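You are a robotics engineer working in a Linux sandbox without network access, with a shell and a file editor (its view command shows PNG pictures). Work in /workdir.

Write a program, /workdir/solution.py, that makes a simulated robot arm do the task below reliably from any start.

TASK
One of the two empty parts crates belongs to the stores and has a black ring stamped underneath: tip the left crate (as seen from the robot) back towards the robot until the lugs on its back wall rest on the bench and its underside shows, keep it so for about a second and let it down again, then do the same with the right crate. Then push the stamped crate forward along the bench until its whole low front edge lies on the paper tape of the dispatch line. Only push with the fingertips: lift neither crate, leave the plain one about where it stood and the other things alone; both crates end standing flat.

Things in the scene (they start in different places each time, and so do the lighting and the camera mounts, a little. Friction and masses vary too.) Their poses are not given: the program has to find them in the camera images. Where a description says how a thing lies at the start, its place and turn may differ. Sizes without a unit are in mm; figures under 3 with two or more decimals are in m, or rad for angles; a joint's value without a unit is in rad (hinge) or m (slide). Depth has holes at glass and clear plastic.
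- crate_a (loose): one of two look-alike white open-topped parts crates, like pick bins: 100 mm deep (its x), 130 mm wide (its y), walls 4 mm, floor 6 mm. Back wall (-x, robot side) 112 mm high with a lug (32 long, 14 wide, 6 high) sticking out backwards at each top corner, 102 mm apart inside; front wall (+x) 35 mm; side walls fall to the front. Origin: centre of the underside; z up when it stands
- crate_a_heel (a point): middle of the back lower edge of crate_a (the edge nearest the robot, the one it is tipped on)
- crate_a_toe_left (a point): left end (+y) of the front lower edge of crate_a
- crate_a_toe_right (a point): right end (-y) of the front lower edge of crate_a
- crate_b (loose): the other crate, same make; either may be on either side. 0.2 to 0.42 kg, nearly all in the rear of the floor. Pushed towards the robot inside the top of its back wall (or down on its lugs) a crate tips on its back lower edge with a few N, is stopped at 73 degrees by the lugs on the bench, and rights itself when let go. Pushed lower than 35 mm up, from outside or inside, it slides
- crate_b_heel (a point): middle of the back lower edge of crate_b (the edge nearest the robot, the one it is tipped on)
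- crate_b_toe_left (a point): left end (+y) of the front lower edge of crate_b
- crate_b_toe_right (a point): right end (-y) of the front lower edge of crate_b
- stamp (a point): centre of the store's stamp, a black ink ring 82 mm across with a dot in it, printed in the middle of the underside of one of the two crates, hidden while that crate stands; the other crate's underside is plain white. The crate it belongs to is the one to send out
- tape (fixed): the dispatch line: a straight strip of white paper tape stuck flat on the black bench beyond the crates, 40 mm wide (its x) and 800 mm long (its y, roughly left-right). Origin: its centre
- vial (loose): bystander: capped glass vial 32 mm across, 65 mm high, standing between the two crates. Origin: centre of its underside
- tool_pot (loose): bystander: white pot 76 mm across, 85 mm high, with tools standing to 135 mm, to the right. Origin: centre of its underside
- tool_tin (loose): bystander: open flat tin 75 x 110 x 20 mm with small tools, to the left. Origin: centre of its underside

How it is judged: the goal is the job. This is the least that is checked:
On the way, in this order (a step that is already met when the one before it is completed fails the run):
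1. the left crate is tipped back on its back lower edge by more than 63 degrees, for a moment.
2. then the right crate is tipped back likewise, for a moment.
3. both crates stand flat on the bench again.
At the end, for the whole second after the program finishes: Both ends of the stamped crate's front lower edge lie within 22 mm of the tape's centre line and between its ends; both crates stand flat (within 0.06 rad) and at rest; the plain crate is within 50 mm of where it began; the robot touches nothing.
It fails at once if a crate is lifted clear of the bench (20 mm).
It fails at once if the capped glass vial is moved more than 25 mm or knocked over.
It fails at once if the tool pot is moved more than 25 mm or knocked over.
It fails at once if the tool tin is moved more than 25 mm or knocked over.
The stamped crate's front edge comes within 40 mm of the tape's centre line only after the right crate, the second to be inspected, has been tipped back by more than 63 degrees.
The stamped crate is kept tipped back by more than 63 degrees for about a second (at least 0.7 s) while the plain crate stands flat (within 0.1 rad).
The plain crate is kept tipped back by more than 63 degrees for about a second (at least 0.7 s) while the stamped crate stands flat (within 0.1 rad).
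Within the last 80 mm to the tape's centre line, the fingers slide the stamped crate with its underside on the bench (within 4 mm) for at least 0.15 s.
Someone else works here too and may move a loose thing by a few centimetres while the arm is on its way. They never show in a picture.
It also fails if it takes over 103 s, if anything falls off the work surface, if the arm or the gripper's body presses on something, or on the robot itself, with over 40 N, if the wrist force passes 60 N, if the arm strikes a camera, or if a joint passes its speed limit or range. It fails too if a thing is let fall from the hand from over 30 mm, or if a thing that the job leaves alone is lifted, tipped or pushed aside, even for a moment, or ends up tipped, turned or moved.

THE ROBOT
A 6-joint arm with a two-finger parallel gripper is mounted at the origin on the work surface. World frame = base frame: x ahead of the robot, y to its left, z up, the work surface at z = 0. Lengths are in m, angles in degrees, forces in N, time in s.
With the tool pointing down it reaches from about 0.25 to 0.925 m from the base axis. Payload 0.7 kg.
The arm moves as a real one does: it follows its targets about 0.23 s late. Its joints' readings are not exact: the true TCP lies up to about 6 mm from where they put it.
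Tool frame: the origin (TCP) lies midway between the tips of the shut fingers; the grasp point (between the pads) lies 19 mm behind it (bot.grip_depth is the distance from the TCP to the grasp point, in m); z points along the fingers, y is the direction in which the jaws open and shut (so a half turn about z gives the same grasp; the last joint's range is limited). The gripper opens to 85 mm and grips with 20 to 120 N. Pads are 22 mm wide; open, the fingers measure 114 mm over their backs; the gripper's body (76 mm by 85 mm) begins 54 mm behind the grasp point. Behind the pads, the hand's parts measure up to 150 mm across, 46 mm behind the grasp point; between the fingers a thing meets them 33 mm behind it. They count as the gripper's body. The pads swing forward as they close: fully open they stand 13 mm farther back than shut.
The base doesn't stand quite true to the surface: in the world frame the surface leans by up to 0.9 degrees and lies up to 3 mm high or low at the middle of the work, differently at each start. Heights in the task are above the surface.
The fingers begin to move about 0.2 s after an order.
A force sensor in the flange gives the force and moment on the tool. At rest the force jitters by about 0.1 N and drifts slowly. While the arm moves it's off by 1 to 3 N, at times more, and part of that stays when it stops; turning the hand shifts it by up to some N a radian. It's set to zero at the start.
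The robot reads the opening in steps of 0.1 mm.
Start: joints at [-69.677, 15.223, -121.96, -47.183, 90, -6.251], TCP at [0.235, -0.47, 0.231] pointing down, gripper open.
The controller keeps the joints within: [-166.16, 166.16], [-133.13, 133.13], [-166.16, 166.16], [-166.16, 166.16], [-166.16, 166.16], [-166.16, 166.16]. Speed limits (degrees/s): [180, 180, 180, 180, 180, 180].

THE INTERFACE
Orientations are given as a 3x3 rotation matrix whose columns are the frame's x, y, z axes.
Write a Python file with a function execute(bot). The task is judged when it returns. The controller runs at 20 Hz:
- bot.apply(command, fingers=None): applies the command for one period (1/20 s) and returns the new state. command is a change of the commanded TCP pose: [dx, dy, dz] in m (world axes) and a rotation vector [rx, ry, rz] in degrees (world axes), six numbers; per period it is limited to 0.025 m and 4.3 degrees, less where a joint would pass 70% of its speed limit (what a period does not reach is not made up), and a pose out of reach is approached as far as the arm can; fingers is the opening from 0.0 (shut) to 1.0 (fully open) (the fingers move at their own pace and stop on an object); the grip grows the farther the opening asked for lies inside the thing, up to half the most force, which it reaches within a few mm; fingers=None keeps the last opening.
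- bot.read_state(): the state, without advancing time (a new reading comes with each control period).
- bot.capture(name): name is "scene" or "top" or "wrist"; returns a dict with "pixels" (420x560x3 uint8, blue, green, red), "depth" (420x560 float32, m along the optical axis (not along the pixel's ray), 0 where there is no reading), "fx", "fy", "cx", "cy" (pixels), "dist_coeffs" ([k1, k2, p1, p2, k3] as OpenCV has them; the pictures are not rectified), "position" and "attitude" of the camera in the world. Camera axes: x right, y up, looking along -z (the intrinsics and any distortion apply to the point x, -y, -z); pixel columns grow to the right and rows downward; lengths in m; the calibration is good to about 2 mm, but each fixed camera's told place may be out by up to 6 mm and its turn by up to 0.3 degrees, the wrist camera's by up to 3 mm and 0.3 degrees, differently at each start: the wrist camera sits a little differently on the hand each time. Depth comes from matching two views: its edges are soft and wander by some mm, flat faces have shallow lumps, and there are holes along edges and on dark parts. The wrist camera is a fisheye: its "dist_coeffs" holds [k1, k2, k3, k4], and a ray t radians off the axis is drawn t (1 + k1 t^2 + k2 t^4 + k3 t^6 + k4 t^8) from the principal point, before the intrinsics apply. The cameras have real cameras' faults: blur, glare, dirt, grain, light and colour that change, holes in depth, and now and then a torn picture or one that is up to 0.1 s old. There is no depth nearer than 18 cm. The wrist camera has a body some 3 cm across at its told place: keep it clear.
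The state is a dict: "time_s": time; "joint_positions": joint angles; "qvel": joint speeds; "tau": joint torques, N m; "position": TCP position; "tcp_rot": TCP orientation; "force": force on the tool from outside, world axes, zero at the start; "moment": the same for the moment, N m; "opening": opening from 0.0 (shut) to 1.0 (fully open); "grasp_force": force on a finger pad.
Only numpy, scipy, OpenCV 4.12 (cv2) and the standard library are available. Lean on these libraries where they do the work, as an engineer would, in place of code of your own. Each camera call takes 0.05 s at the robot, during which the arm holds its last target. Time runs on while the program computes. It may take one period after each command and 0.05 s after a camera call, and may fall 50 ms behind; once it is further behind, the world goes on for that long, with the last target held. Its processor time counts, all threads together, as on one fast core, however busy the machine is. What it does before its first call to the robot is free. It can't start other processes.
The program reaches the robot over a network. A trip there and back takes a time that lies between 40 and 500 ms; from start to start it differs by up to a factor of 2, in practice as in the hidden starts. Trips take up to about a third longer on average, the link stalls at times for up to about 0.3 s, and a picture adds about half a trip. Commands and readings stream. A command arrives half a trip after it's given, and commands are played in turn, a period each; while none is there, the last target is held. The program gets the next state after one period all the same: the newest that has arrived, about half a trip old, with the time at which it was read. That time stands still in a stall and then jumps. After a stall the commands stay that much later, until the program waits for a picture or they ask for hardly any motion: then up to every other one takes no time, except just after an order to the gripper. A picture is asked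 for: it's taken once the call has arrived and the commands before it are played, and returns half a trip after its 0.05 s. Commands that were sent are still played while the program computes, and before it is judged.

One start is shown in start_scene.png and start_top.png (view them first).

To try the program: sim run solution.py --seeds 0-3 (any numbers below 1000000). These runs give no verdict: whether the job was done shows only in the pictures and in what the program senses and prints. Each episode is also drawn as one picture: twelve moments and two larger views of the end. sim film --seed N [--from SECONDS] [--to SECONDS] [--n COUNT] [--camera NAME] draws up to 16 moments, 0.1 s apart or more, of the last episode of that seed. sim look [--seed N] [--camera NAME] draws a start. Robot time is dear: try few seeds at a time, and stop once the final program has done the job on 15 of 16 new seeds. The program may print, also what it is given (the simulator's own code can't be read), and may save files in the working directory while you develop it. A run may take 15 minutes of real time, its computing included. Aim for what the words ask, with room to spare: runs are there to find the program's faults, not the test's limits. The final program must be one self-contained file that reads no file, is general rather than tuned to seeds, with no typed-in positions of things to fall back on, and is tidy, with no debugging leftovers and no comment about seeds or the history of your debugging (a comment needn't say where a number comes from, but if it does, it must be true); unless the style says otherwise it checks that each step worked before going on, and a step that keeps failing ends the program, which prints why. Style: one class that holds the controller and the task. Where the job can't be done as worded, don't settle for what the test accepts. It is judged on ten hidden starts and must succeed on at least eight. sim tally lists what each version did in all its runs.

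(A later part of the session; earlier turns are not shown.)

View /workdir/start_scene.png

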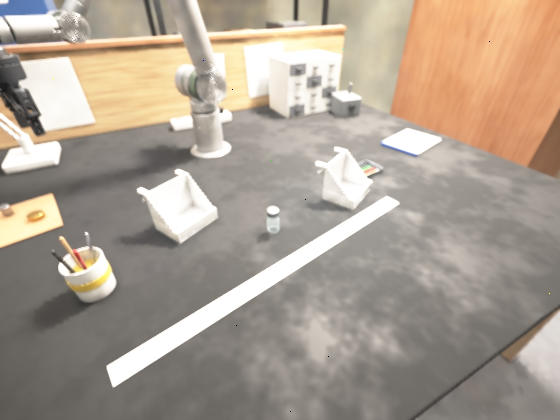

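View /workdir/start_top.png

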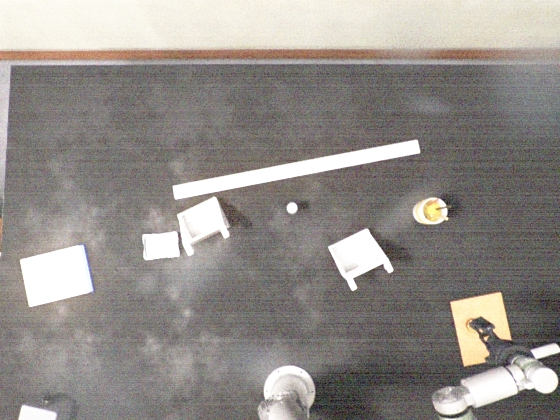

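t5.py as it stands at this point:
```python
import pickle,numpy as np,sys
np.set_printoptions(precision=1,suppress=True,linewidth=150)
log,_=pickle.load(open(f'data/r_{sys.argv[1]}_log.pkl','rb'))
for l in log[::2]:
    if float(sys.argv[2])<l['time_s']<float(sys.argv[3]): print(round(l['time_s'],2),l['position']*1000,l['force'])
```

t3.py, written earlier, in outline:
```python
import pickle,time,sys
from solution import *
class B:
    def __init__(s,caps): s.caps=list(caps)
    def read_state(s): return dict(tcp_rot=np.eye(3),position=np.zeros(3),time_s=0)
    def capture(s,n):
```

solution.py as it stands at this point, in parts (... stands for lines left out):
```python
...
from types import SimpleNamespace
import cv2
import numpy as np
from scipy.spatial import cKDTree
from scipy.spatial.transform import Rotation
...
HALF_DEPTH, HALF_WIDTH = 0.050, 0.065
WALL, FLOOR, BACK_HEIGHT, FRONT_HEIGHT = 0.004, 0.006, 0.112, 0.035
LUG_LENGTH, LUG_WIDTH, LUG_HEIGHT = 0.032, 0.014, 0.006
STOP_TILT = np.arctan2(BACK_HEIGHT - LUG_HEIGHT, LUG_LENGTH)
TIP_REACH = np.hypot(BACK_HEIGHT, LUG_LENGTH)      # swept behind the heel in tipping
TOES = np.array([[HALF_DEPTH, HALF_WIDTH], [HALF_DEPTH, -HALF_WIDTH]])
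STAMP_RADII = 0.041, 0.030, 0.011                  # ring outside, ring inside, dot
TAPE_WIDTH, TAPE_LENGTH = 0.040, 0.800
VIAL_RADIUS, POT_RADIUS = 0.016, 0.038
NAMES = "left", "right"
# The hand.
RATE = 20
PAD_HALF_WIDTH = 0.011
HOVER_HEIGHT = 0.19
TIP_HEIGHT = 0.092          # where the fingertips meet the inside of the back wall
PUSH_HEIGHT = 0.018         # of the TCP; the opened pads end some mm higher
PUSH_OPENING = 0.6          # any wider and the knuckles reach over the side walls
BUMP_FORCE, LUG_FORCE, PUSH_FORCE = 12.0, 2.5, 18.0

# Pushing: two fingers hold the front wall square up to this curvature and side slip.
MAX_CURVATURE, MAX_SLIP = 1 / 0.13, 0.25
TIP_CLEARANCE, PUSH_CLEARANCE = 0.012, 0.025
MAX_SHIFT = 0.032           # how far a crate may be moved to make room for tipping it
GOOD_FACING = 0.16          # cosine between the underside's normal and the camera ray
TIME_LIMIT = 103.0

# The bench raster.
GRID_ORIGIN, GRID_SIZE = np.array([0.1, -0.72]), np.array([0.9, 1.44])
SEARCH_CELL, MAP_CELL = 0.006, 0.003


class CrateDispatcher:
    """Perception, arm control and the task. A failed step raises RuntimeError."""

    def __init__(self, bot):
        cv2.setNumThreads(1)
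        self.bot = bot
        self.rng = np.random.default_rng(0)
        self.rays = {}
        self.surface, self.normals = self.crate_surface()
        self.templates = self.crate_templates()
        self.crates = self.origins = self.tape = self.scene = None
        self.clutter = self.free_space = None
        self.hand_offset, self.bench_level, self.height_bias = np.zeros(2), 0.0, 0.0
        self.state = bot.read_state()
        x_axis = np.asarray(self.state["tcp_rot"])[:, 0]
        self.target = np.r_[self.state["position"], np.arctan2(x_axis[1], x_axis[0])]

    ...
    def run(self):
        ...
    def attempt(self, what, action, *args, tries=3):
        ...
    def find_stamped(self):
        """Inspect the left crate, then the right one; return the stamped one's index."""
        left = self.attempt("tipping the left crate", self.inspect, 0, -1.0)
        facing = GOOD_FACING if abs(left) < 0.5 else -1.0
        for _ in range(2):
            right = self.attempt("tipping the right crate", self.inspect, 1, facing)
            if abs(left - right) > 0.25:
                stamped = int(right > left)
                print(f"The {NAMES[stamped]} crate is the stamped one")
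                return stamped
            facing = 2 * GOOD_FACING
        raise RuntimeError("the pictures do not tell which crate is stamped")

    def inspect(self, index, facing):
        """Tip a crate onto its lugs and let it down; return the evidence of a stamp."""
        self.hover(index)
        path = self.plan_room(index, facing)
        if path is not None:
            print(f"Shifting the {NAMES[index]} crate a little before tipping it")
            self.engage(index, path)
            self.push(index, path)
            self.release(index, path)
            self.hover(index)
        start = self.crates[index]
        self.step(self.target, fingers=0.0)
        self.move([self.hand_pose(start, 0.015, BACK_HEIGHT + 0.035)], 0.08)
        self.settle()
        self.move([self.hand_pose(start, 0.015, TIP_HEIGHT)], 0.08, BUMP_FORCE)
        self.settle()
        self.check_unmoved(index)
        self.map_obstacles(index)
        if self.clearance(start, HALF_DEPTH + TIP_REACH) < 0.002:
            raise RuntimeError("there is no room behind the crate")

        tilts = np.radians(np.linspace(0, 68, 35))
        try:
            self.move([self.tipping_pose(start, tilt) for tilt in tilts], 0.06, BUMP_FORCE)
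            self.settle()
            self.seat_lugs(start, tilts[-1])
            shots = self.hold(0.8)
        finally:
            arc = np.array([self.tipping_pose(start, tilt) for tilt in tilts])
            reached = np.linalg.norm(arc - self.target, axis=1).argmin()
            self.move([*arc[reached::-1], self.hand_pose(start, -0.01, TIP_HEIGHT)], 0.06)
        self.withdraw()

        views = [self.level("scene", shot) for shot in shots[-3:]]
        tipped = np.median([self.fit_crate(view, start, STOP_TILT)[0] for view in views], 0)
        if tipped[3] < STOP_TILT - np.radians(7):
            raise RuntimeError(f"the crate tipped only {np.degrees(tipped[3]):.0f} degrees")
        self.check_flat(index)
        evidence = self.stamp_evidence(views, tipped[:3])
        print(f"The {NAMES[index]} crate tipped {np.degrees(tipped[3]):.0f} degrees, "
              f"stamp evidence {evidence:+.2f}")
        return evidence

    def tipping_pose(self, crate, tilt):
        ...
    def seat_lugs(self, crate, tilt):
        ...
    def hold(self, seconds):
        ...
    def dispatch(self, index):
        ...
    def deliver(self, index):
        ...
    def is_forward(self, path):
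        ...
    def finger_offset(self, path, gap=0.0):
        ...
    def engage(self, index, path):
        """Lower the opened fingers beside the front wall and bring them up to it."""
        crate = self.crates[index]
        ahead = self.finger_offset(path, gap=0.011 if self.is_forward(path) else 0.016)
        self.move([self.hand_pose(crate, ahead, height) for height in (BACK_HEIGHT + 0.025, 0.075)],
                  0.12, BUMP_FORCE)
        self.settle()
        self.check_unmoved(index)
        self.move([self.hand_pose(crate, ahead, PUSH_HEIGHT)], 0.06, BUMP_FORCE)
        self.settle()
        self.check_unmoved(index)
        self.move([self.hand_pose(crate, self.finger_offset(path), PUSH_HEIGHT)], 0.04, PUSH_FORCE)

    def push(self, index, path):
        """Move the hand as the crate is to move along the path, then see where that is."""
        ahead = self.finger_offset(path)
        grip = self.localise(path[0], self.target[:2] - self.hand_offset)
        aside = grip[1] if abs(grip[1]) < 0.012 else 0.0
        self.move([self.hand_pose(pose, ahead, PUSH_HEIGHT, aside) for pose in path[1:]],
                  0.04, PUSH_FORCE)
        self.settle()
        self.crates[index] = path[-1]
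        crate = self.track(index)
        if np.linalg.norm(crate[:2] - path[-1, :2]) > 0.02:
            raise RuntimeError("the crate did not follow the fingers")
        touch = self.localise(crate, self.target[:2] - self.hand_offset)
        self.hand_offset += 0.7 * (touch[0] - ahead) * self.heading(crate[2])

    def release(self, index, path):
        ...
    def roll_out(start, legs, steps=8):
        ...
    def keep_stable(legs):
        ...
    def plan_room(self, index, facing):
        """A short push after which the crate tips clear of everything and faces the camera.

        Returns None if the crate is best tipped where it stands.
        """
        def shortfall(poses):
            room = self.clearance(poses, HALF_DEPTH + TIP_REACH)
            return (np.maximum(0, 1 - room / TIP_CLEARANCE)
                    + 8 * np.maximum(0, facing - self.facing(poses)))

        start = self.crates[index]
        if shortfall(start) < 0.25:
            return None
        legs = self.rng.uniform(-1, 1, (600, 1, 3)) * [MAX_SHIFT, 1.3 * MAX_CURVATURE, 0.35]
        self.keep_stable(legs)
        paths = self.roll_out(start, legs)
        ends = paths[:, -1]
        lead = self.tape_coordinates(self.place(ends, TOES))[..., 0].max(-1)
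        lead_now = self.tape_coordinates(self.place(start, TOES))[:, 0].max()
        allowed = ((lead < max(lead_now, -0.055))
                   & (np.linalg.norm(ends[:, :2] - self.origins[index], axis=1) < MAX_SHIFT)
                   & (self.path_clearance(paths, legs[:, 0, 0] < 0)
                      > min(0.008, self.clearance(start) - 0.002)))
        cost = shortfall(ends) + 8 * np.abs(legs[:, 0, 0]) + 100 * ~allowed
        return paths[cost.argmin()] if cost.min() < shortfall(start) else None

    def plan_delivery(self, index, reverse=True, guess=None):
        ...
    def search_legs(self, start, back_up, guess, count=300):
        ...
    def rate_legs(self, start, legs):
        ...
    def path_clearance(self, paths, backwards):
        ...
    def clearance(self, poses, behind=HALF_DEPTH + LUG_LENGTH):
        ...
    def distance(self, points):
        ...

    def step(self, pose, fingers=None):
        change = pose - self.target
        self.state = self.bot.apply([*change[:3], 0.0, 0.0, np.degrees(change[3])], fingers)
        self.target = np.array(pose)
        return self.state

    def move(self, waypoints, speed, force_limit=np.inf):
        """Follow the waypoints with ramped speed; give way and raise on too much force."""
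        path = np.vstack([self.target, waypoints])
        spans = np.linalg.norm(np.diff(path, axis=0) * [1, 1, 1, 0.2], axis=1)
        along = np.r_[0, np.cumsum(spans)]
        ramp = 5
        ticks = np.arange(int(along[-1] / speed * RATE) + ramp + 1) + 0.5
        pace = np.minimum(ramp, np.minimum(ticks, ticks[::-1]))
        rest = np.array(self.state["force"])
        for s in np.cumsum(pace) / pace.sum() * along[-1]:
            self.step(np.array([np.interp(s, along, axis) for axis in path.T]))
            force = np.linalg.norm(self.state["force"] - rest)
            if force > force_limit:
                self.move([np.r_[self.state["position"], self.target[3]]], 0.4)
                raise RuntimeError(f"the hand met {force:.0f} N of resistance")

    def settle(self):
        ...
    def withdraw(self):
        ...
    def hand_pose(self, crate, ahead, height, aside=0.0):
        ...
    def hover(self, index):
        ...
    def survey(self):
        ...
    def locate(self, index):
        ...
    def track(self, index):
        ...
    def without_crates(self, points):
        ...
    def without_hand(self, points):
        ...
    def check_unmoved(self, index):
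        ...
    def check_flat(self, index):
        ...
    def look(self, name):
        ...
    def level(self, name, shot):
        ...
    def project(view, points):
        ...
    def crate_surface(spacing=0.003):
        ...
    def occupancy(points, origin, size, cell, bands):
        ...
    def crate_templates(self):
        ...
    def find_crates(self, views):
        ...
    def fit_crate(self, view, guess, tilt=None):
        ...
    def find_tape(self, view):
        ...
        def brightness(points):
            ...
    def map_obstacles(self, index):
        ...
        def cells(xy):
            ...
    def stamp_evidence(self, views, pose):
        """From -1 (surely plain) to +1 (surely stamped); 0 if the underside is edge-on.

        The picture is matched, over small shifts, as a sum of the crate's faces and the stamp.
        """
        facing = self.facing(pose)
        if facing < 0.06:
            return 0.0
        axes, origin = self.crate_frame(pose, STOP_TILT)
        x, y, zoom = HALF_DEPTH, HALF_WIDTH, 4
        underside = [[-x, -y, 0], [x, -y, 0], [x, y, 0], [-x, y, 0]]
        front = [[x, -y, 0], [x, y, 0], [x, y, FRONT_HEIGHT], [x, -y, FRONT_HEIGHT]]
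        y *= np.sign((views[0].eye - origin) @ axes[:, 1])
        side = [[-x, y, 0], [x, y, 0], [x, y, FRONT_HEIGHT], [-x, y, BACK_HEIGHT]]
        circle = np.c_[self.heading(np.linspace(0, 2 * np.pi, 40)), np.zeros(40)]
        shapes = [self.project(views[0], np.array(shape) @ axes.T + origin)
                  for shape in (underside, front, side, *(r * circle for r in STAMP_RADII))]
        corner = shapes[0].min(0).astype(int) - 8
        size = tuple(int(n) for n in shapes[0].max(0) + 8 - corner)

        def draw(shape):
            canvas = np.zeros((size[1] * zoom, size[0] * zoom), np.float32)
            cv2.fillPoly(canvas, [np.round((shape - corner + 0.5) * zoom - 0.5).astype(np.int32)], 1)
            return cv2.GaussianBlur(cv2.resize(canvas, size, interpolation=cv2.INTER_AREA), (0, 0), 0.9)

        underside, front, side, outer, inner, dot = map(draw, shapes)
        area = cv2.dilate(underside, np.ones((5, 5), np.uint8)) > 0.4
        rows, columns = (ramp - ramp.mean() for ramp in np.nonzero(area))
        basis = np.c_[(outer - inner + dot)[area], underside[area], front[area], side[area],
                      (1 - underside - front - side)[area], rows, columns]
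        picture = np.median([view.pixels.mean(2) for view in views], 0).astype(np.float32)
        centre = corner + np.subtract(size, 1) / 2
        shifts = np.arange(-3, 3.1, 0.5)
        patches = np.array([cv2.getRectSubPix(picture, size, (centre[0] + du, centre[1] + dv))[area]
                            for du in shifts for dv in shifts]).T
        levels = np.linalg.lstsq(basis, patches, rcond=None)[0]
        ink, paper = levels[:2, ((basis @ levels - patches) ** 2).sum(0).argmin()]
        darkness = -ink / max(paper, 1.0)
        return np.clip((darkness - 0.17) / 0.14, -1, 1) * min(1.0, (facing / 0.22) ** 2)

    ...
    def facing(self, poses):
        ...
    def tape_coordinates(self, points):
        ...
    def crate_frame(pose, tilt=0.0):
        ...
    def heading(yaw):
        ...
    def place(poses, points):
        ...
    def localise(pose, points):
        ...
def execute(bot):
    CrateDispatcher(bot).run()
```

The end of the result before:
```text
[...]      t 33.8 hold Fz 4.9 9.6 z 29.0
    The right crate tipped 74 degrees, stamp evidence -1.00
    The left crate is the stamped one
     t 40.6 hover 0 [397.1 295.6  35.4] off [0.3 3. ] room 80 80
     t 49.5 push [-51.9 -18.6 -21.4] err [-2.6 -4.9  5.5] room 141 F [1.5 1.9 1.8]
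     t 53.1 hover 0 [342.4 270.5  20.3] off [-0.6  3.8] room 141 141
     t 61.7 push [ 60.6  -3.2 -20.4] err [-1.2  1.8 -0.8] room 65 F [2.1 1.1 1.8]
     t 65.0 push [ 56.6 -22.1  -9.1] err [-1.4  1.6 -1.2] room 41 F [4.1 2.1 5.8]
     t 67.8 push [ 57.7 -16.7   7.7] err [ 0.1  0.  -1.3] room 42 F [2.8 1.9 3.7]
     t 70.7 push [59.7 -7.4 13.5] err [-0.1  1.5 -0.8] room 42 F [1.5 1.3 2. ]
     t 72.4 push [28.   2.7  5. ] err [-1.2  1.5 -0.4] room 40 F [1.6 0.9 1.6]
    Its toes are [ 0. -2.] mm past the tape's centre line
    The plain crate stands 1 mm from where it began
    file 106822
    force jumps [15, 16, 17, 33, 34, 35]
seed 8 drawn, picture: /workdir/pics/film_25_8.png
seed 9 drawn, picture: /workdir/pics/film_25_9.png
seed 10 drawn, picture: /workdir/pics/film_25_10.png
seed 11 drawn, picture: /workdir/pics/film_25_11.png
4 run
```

```bash
cd /workdir; python3 t5.py 108894 51 57.6; cat > t6.py <<'E'
from t3 import *
import glob,solution
src=open('solution.py').read().replace("        return np.clip((darkness","        self.dbg=(darkness,paper,corner,size,((basis @ levels - patches) ** 2).sum(0).argmin(),shapes)\n        return np.clip((darkness").replace('facing < 0.06','facing < -1')
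ns={}; exec(src,ns); C=ns['CrateDispatcher']
def load(k):
    log,maps=pickle.load(open(f'data/r_{k}_log.pkl','rb')); caps=sum([pickle.load(open(g,'rb')) for g in sorted(glob.glob(f'data/r_{k}_c*.pkl'))],[]); return log,maps,caps
if __name__=='__main__':
  ims=[]
  for k in sys.argv[1:]:
    log,maps,caps=load(k); s=C(B(caps)); s.survey(); T=np.array([l['time_s'] for l in log])
    z=[log[min(np.searchsorted(T,c['t']),len(T)-1)] for c in caps]
    held=[i for i,l in enumerate(z) if .019<l['position'][2]<.045 and l['opening']<.1]
    for grp in np.split(held,np.flatnonzero(np.diff(held)>1)+1):
        V=[s.level('scene',caps[i]) for i in grp[-3:]]; l=z[grp[-1]]; R=l['tcp_rot']; yaw=np.arctan2(R[1,0],R[0,0]); g=np.r_[l['position'][:2]+.126*s.heading(yaw),yaw]
        p=np.median([s.fit_crate(v,g,STOP_TILT)[0] for v in V],0); e=s.stamp_evidence(V,p[:3]); d=s.dbg
        print(k,f(p),'facing %.2f ev %.2f dark %.2f paper %.0f'%(s.facing(p[:3]),e,d[0],d[1]),np.array(divmod(d[4],13))/2-3)
        c=(d[2]+np.array(d[3])//2); im=np.median([v.pixels for v in V],0).astype('u1')[c[1]-35:c[1]+35,c[0]-35:c[0]+35]; im=cv2.resize(im,None,fx=4,fy=4,interpolation=cv2.INTER_CUBIC)
        for q in d[5][0]: cv2.circle(im,tuple(int(a) for a in (q-c+35.5)*4),2,(0,0,255),-1)
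        cv2.putText(im,'%s %.2f'%(k,d[0]),(3,15),0,.5,(0,255,0)); ims.append(im)
  ims+=[ims[0]*0]*(-len(ims)%6); cv2.imwrite('m.png',np.vstack([np.hstack(ims[i:i+6]) for i in range(0,len(ims),6)]))
E
python3 t6.py 107658 108519 108359 111225 108894 108473 106822
```

View /workdir/m.png

```text
51.08 [427.9 179.4  33.6] [-3.   3.4 -0.1]
51.19 [427.6 179.3  26.9] [-3.3  3.6 -0.2]
51.29 [427.1 179.2  21.5] [-2.8  3.2 -0.3]
51.4 [426.6 179.1  17.2] [-2.9  3.6 -0.5]
51.49 [426.4 179.   15.4] [-3.3  3.7 -0. ]
51.91 [427.3 179.3  14.5] [-3.6  3.6 -0.3]
52.0 [427.6 179.3  14.5] [-3.6  3.8 -0.2]
52.11 [427.7 179.4  14.5] [-3.5  3.5  0. ]
52.18 [428.  179.4  14.5] [-3.3  3.6  0.1]
52.29 [429.4 179.9  14.9] [-3.7  3.2 -0. ]
52.4 [430.9 180.5  14.5] [-3.5  3.4 -0.3]
52.49 [432.2 182.3  13.9] [-3.5  3.5 -0.7]
52.6 [433.6 184.5  13.5] [-3.2  3.2 -0.3]
52.7 [434.4 185.9  13.2] [-3.6  3.2 -0.2]
52.81 [434.9 186.7  12.9] [-6.1  0.1  4. ]
52.88 [435.  186.8  12.9] [-8.1 -1.6  6.5]
53.0 [437.1 188.3  12.9] [-5.6  0.3  1.2]
53.1 [439.7 190.   13. ] [-4.2  2.  -2. ]
53.19 [442.3 191.7  13.4] [-4.5  2.1 -2.6]
53.27 [444.7 193.2  13.7] [-4.7  2.2 -2.3]
53.41 [448.5 195.5  14. ] [-4.5  2.4 -2.2]
53.48 [450.6 196.8  14.1] [-4.3  2.2 -2.5]
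53.59 [453.6 198.5  14.2] [-4.6  2.4 -2.4]
53.71 [456.9 200.4  14.2] [-4.1  2.2 -2.2]
53.81 [459.7 202.   14.2] [-4.3  3.  -2.1]
53.91 [462.6 203.5  14.2] [-4.6  2.7 -1.5]
54.01 [465.4 205.1  14.3] [-4.2  2.2 -2.2]
54.11 [468.4 206.6  14.4] [-4.5  2.6 -1.5]
54.19 [470.8 207.8  14.5] [-4.5  2.9 -2.1]
54.31 [474.3 209.5  14.7] [-4.3  2.3 -1.9]
54.4 [477.1 210.8  15. ] [-4.3  2.9 -1.5]
54.51 [480.4 212.3  15.3] [-4.   2.5 -2.2]
54.59 [483.  213.4  15.6] [-4.4  3.1 -2. ]
54.7 [485.9 214.7  15.9] [-3.4  2.6 -2.1]
54.78 [487.4 215.3  15.7] [-8.3  0.6  5.4]
54.91 [488.2 215.7  15.6] [-10.4  -0.7   8.6]
55.36 [488.8 216.   15.6] [-10.5  -0.3   8.5]
55.42 [488.8 216.   15.6] [-10.3  -0.4   8.6]
55.54 [488.9 216.   15.6] [-10.8  -0.7   8.9]
55.65 [489.3 216.3  15.6] [-11.3  -0.5   8.7]
55.73 [490.2 216.8  15.6] [-11.5   0.2  10.2]
55.86 [492.7 218.5  15.4] [-11.4   0.5   8.5]
55.96 [495.7 219.9  15.4] [-9.2  0.3  7.6]
56.05 [498.5 221.1  15.2] [-5.6  1.6  2. ]
56.13 [500.9 222.2  15.1] [-8.6  0.9  6.1]
56.26 [504.8 224.1  15.1] [-8.3  0.7  4.9]
56.36 [508.1 225.6  15. ] [-8.2  0.9  4.9]
56.44 [510.9 226.9  14.9] [-7.4  0.7  3.9]
56.55 [514.5 228.6  14.9] [-7.6  1.3  4.3]
56.64 [517.6 230.   14.8] [-8.   1.3  3.9]
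56.76 [521.6 231.7  14.8] [-7.   1.4  3.5]
56.84 [524.5 233.   14.7] [-7.3  1.4  3.7]
56.94 [527.8 234.4  14.6] [-7.9  1.1  5.2]
57.05 [531.6 235.9  14.6] [-8.1  1.2  5.1]
57.16 [535.3 237.5  14.5] [-7.6  1.3  4.4]
57.26 [538.5 238.8  14.5] [-7.2  1.4  3.2]
57.36 [540.9 239.7  14.4] [-7.2  0.8  4.7]
57.46 [542.4 240.3  14.4] [-7.3  1.   4.7]
107658 [536.9 153.8  17.8  72.1] facing 0.32 ev -1.00 dark 0.03 paper 130 [0.5 1.5]
107658 [ 494.1 -234.2   33.1   74.8] facing 0.46 ev 1.00 dark 0.57 paper 124 [-0.5  0.5]
108519 [613.5  54.6  24.1  73.3] facing 0.26 ev -1.00 dark -0.06 paper 121 [0.5 0.5]
108519 [ 553.9 -141.    41.6   73.4] facing 0.28 ev 1.00 dark 0.48 paper 113 [0.5 0.5]
108359 [528.  200.6  29.3  72.3] facing 0.17 ev 0.60 dark 0.33 paper 127 [0.5 0.5]
108359 [ 508.8 -108.2   51.2   73.5] facing 0.18 ev -0.64 dark -0.02 paper 120 [0.5 0.5]
111225 [538.3 206.4  29.8  72.9] facing 0.19 ev 0.76 dark 0.37 paper 111 [-0.5  1.5]
111225 [ 419.8 -220.2   13.4   73.8] facing 0.64 ev -0.96 dark 0.04 paper 119 [-0.5  0.5]
108894 [408.9 162.3  46.9  72.8] facing 0.07 ev 0.11 dark 0.64 paper 154 [1.5 0.5]
108894 [ 492.6 -106.6   26.9   73.9] facing 0.46 ev -1.00 dark -0.02 paper 96 [1.  0.5]
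108473 [610.8 178.1  26.6  72.9] facing 0.16 ev 0.05 dark 0.18 paper 153 [-0.5  1.5]
108473 [ 559.3 -227.9   30.    73.3] facing 0.46 ev 1.00 dark 0.55 paper 102 [0.5 0.5]
106822 [400.6 297.2  38.7  74. ] facing 0.09 ev 0.15 dark 0.32 paper 55 [3. 3.]
106822 [ 453.5 -130.2   31.2   74. ] facing 0.44 ev -1.00 dark -0.00 paper 95 [0.5 0.5]
```

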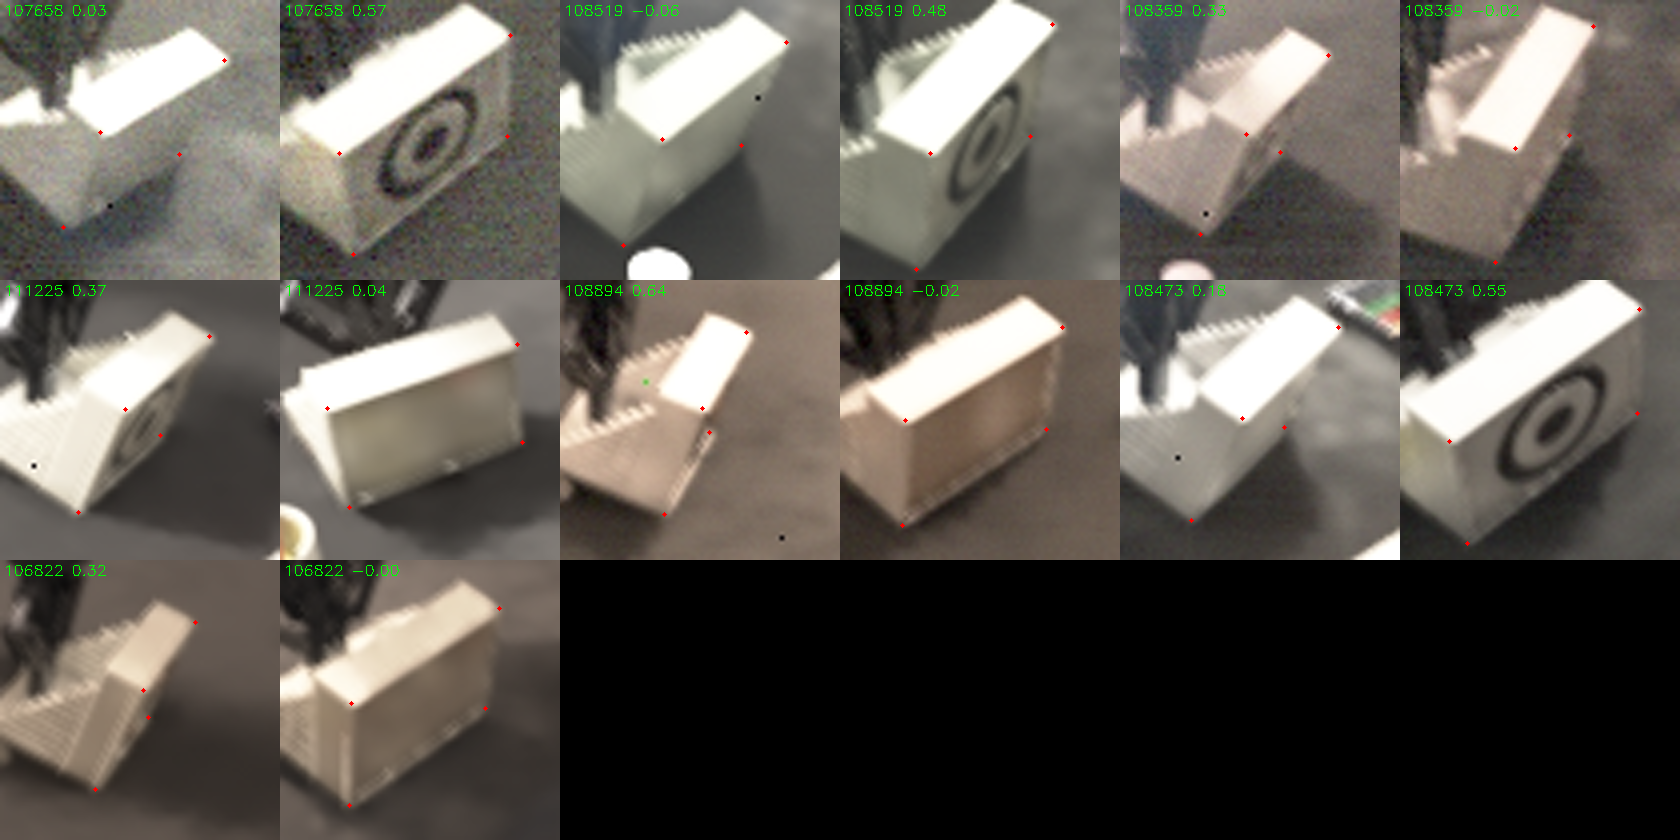

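```bash
cd /workdir; cat > ed.py <<'E'
s=open('solution.py').read()
def rep(a,b):
    global s
    assert s.count(a)==1,a
    s=s.replace(a,b)
rep('TIP_CLEARANCE, PUSH_CLEARANCE = 0.012, 0.025','TIP_CLEARANCE, PUSH_CLEARANCE = 0.018, 0.025')
rep('GOOD_FACING = 0.16 ','GOOD_FACING = 0.25 ')
rep('abs(left) < 0.5','abs(left) < 0.7')
rep('abs(left - right) > 0.25','abs(left - right) > 0.4')
rep('facing = 2 * GOOD_FACING','facing = 1.5 * GOOD_FACING')
rep('shortfall(start) < 0.25','shortfall(start) < 0.5')
rep('cost.min() < shortfall(start) else','cost.min() < shortfall(start) - 0.1 else')
rep('''        facing = self.facing(pose)
        if facing < 0.06:
''','''        weight = np.interp(self.facing(pose), [0.1, GOOD_FACING], [0, 1])
        if weight == 0:
''')
rep('* min(1.0, (facing / 0.22) ** 2)','* weight')
rep('''    def move(self, waypoints, speed, force_limit=np.inf):
        """Follow the waypoints with ramped speed; give way and raise on too much force."""
''','''    def move(self, waypoints, speed, force_limit=np.inf, support_limit=np.inf):
        """Follow the waypoints with ramped speed; stop and raise on too much force.

        While the upward force on the hand exceeds support_limit, the hand creeps upwards.
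        """
''')
rep('''        rest = np.array(self.state["force"])
''','''        rest, rise = np.array(self.state["force"]), 0.0
''')
rep('''            self.step(np.array([np.interp(s, along, axis) for axis in path.T]))
''','''            rise += GIVE * max(0.0, self.state["force"][2] - support_limit)
            self.step(np.add([np.interp(s, along, axis) for axis in path.T], [0, 0, rise, 0]))
''')
rep('''N of resistance")
''','''N of resistance")
        self.height_bias += rise
''')
rep('''                  0.04, PUSH_FORCE)
        self.settle()''','''                  0.045, PUSH_FORCE, self.unloaded + 2.0)
        self.settle()''')
rep('''        self.check_unmoved(index)
        self.move([self.hand_pose(crate, self.finger_offset(path)''','''        self.check_unmoved(index)
        self.unloaded = self.state["force"][2]
        self.move([self.hand_pose(crate, self.finger_offset(path)''')
rep('self.clutter = self.free_space = None','self.clutter = self.free_space = self.unloaded = None')
rep('''= 12.0, 2.5, 18.0
''','''= 12.0, 2.5, 20.0
GIVE = 8e-6                 # m per N and period; keeps pad friction from wedging a crate down
''')
open('solution.py','w').write(s)
E
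python3 ed.py; cat solution.py wrap.txt > dbg.py; rm data/r_*; sim run dbg.py --seeds 12-19
```

```text
seed 12: ran (23.0 s, 0.47 s of it while the program computed)
  peaks (forces smoothed over 0.04 s; joint_speed as a share of its limit): {'wrist_N': 1.03, 'joint_speed': 0.19}
  printed:
     t 4.0 hover 0 [585.   82.9  19.9] off [-0.9 -0.2] room -3 -28
    Trouble tipping the left crate: there is no room behind the crate
     t 10.0 hover 0 [585.   82.2  20.7] off [-0.7  0.3] room 3 -28
    Trouble tipping the left crate: there is no room behind the crate
     t 16.1 hover 0 [584.9  82.   20.4] off [-0.5  0.5] room 3 -28
    Trouble tipping the left crate: there is no room behind the crate
    Stopped: tipping the left crate failed 3 times
    file 107780
    force jumps []
seed 13: ran (68.13 s, 1.05 s of it while the program computed)
  peaks (forces smoothed over 0.04 s; joint_speed as a share of its limit): {'wrist_N': 16.06, 'joint_speed': 0.2}; upsets: ['crate_a was moved 32 mm at 2.6 s']
  printed:
     t 3.8 hover 0 [512.8  98.6  33.7] off [ 2.5 -1.6] room 56 49
     t 15.4 hold Fz 5.9 15.1 z 26.1
    The left crate tipped 72 degrees, stamp evidence -0.89
     t 21.2 hover 1 [ 530.7 -111.9   29.7] off [ 3.5 -0.4] room 55 56
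     t 32.4 hold Fz 5.2 9.2 z 26.7
    The right crate tipped 75 degrees, stamp evidence +1.00
    The right crate is the stamped one
     t 37.6 hover 1 [ 525.1 -115.2   28.9] off [ 3.8 -0.1] room 57 57
     t 44.8 push [-36.4 -28.9   0.1] err [ 0.9  0.7 -0.5] room 65 F [2.2 1.7 1.3]
     t 48.3 hover 1 [ 489.1 -143.4   29.5] off [ 3.8 -0.5] room 65 65
     t 56.3 push [ 59.6   8.9 -23.3] err [ 1.8  0.9 -1. ] room 41 F [3.2 1.6 5. ]
     t 58.7 push [60.2 -1.9  3.1] err [-0.5  1.1 -0.7] room 42 F [1.  1.2 1.3]
     t 61.0 push [59.6  7.2  2.9] err [-0.5  0.3 -0.5] room 44 F [2.1 1.4 3.4]
     t 62.4 push [19.1  3.   1.6] err [-0.2  0.2  0. ] room 45 F [1.6 0.7 1.9]
     t 63.6 push [14.9  2.7  1.3] err [ 0.5 -0.3 -1.5] room 46 F [0.9 0.8 1. ]
    Its toes are [ 2. -0.] mm past the tape's centre line
    The plain crate stands 0 mm from where it began
    file 110504
    force jumps [15, 16, 32, 33]
seed 14: ran (44.87 s, 0.88 s of it while the program computed)
  peaks (forces smoothed over 0.04 s; joint_speed as a share of its limit): {'wrist_N': 14.04, 'joint_speed': 0.24}
  printed:
     t 4.4 hover 0 [410.6 287.3  60.4] off [-1.3 -3.6] room 37 37
     t 15.5 hold Fz 4.5 8.8 z 29.1
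    The left crate tipped 74 degrees, stamp evidence +0.00
     t 22.2 hover 1 [ 483.3 -107.5   24.4] off [-2.1  0.2] room 101 101
     t 33.0 hold Fz 8.5 13.3 z 28.7
    The right crate tipped 74 degrees, stamp evidence -1.00
    The left crate is the stamped one
     t 39.5 hover 0 [408.1 283.4  58.7] off [-1.4 -4.2] room 42 42
    Trouble pushing the stamped crate: there is no clear way to the tape
     t 41.0 hover 0 [408.  283.8  60.1] off [-1.4 -4.5] room 41 41
    Trouble pushing the stamped crate: there is no clear way to the tape
     t 42.4 hover 0 [408.6 283.   59. ] off [-2.  -3.7] room 42 42
    Trouble pushing the stamped crate: there is no clear way to the tape
    Stopped: pushing the stamped crate failed 3 times
    file 109173
    force jumps [15, 16, 32, 33, 34]
seed 15: ran (60.87 s, 0.98 s of it while the program computed)
  peaks (forces smoothed over 0.04 s; joint_speed as a share of its limit): {'wrist_N': 11.84, 'joint_speed': 0.23}
  printed:
     t 4.2 hover 0 [465.2 192.2  28.3] off [-0.6  3.5] room 87 87
     t 16.6 hold Fz 5.2 11.0 z 26.7
    The left crate tipped 74 degrees, stamp evidence +0.86
     t 23.2 hover 1 [ 458.1 -177.3   31.3] off [1.  4.5] room 128 128
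     t 35.3 hold Fz 4.7 11.8 z 26.1
    The right crate tipped 73 degrees, stamp evidence -1.00
    The left crate is the stamped one
     t 42.2 hover 0 [462.9 190.8  28.5] off [-1.4  3.3] room 91 91
     t 49.8 push [54.8 24.4 -5.2] err [ 0.2  2.4 -0.6] room 78 F [5.1 3.6 6.5]
     t 52.3 push [56.9 19.  -4.8] err [-0.3  1.5 -0.3] room 81 F [2.1 1.5 2.2]
     t 54.4 push [39.5  8.6 -6.6] err [-0.8  0.1 -1.9] room 71 F [2.9 2.4 4. ]
     t 56.0 push [15.6  2.4  2.2] err [ 0.2  0.8 -2.7] room 72 F [2. 1. 3.]
    Its toes are [ 2. -2.] mm past the tape's centre line
    The plain crate stands 2 mm from where it began
    file 107708
    force jumps [16, 17, 18, 35, 36]
seed 16: ran (59.09 s, 0.93 s of it while the program computed)
  peaks (forces smoothed over 0.04 s; joint_speed as a share of its limit): {'wrist_N': 11.85, 'joint_speed': 0.21}; upsets: ['crate_a was moved 20 mm at 22.1 s']
  printed:
     t 4.4 hover 0 [573.7 214.5  38.4] off [-8.3  0.6] room 43 43
     t 16.2 hold Fz 5.3 11.1 z 27.1
    The left crate tipped 72 degrees, stamp evidence +0.00
     t 24.3 hover 1 [ 545.5 -256.    37.9] off [-6.5 -2.1] room 15 17
     t 35.4 hold Fz 4.6 9.0 z 27.0
    The right crate tipped 74 degrees, stamp evidence +0.96
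    The right crate is the stamped one
     t 40.7 hover 1 [ 545.6 -256.4   37.7] off [-6.7 -1.8] room 17 15
     t 48.4 push [ 48.1  36.1 -12. ] err [-1.9 -0.4  0. ] room 35 F [1.8 1.8 2.9]
     t 50.9 push [ 54.   26.8 -10.8] err [-1.2 -0.4 -0.8] room 60 F [3.4 1.7 4.1]
     t 53.0 push [50.2 13.  -1.1] err [-0.5  0.  -0.5] room 80 F [2.3 1.1 3. ]
     t 54.3 push [15.1  3.2  0.3] err [-0.2  0.3 -0.4] room 87 F [2.1 0.9 2.3]
    Its toes are [ 2. -0.] mm past the tape's centre line
    The plain crate stands 0 mm from where it began
    file 110188
    force jumps [15, 16, 17, 35, 36]
seed 17: ran (46.23 s, 0.7 s of it while the program computed)
  peaks (forces smoothed over 0.04 s; joint_speed as a share of its limit): {'wrist_N': 12.65, 'joint_speed': 0.23}
  printed:
     t 4.3 hover 0 [473.3 287.9  50.8] off [-4.3  1.9] room 36 36
     t 16.4 hold Fz 5.5 12.2 z 25.6
    The left crate tipped 72 degrees, stamp evidence +0.00
     t 23.1 hover 1 [ 472.2 -170.    41.3] off [-3.3  3.4] room 89 91
     t 34.4 hold Fz 5.3 10.5 z 25.2
    The right crate tipped 73 degrees, stamp evidence -1.00
    The left crate is the stamped one
     t 41.1 hover 0 [471.9 288.6  50.6] off [-3.3  0.6] room 36 36
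    Trouble pushing the stamped crate: there is no clear way to the tape
     t 42.5 hover 0 [472.8 287.3  50.3] off [-4.3  1.8] room 36 36
    Trouble pushing the stamped crate: there is no clear way to the tape
     t 43.6 hover 0 [471.8 286.6  51.3] off [-3.1  2.4] room 37 37
    Trouble pushing the stamped crate: there is no clear way to the tape
    Stopped: pushing the stamped crate failed 3 times
    file 108769
    force jumps [16, 17, 34, 35]
seed 18: ran (54.43 s, 0.77 s of it while the program computed)
  peaks (forces smoothed over 0.04 s; joint_speed as a share of its limit): {'wrist_N': 12.11, 'joint_speed': 0.2}; upsets: ['crate_a was moved 35 mm at 3.9 s']
  printed:
     t 6.8 hover 0 [588.2 173.2  39.9] off [-5.9 -3.1] room 70 45
     t 18.2 hold Fz 5.5 11.7 z 26.5
    The left crate tipped 73 degrees, stamp evidence +0.00
     t 24.4 hover 1 [ 497.  -106.9   45.1] off [-3.9 -3. ] room 49 49
     t 35.4 hold Fz 4.5 12.0 z 26.1
    The right crate tipped 74 degrees, stamp evidence -1.00
    The left crate is the stamped one
     t 41.5 hover 0 [587.6 172.3  40.1] off [-5.9 -2.5] room 70 41
     t 48.5 push [ 28.1  12.8 -13.5] err [-0.7  1.5 -0.4] room 90 F [4.8 2.2 5.3]
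     t 50.1 push [15.1  3.8 -6.8] err [ 0.1  0.3 -1.8] room 102 F [3.8 1.3 4.2]
    Its toes are [-9.  9.] mm past the tape's centre line
    The plain crate stands 1 mm from where it began
    file 108270
    force jumps [18, 19, 35, 36]
seed 19: ran (54.55 s, 0.66 s of it while the program computed)
  peaks (forces smoothed over 0.04 s; joint_speed as a share of its limit): {'wrist_N': 11.91, 'joint_speed': 0.22}
  printed:
     t 4.4 hover 0 [548.  200.5  29.1] off [-2.7  0.6] room 43 44
     t 15.8 hold Fz 4.0 9.2 z 29.8
    The left crate tipped 74 degrees, stamp evidence +0.54
     t 22.5 hover 1 [ 553.1 -153.4   39.6] off [-1.4  0.5] room 68 68
     t 33.9 hold Fz 4.7 10.5 z 30.0
    The right crate tipped 73 degrees, stamp evidence -1.00
    The left crate is the stamped one
     t 40.3 hover 0 [546.7 199.6  29.7] off [-2.7  0.9] room 46 45
     t 48.4 push [ 59.5  11.9 -16.7] err [-2.5 -0.5 -0.2] room 41 F [4.7 2.8 6.7]
     t 49.8 push [17.9  3.3 -1.3] err [-0.6  1.1  0.6] room 49 F [4.1 0.9 5.5]
    Its toes are [-0. -1.] mm past the tape's centre line
    The plain crate stands 2 mm from where it began
    file 110094
    force jumps [15, 16, 17, 33, 34, 35, 51]
seed 12 drawn, picture: /workdir/pics/film_33_12.png
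seed 13 drawn, picture: /workdir/pics/film_33_13.png
seed 14 drawn, picture: /workdir/pics/film_33_14.png
seed 15 drawn, picture: /workdir/pics/film_33_15.png
seed 16 drawn, picture: /workdir/pics/film_33_16.png
seed 17 drawn, picture: /workdir/pics/film_33_17.png
seed 18 drawn, picture: /workdir/pics/film_33_18.png
seed 19 drawn, picture: /workdir/pics/film_33_19.png
8 run
```

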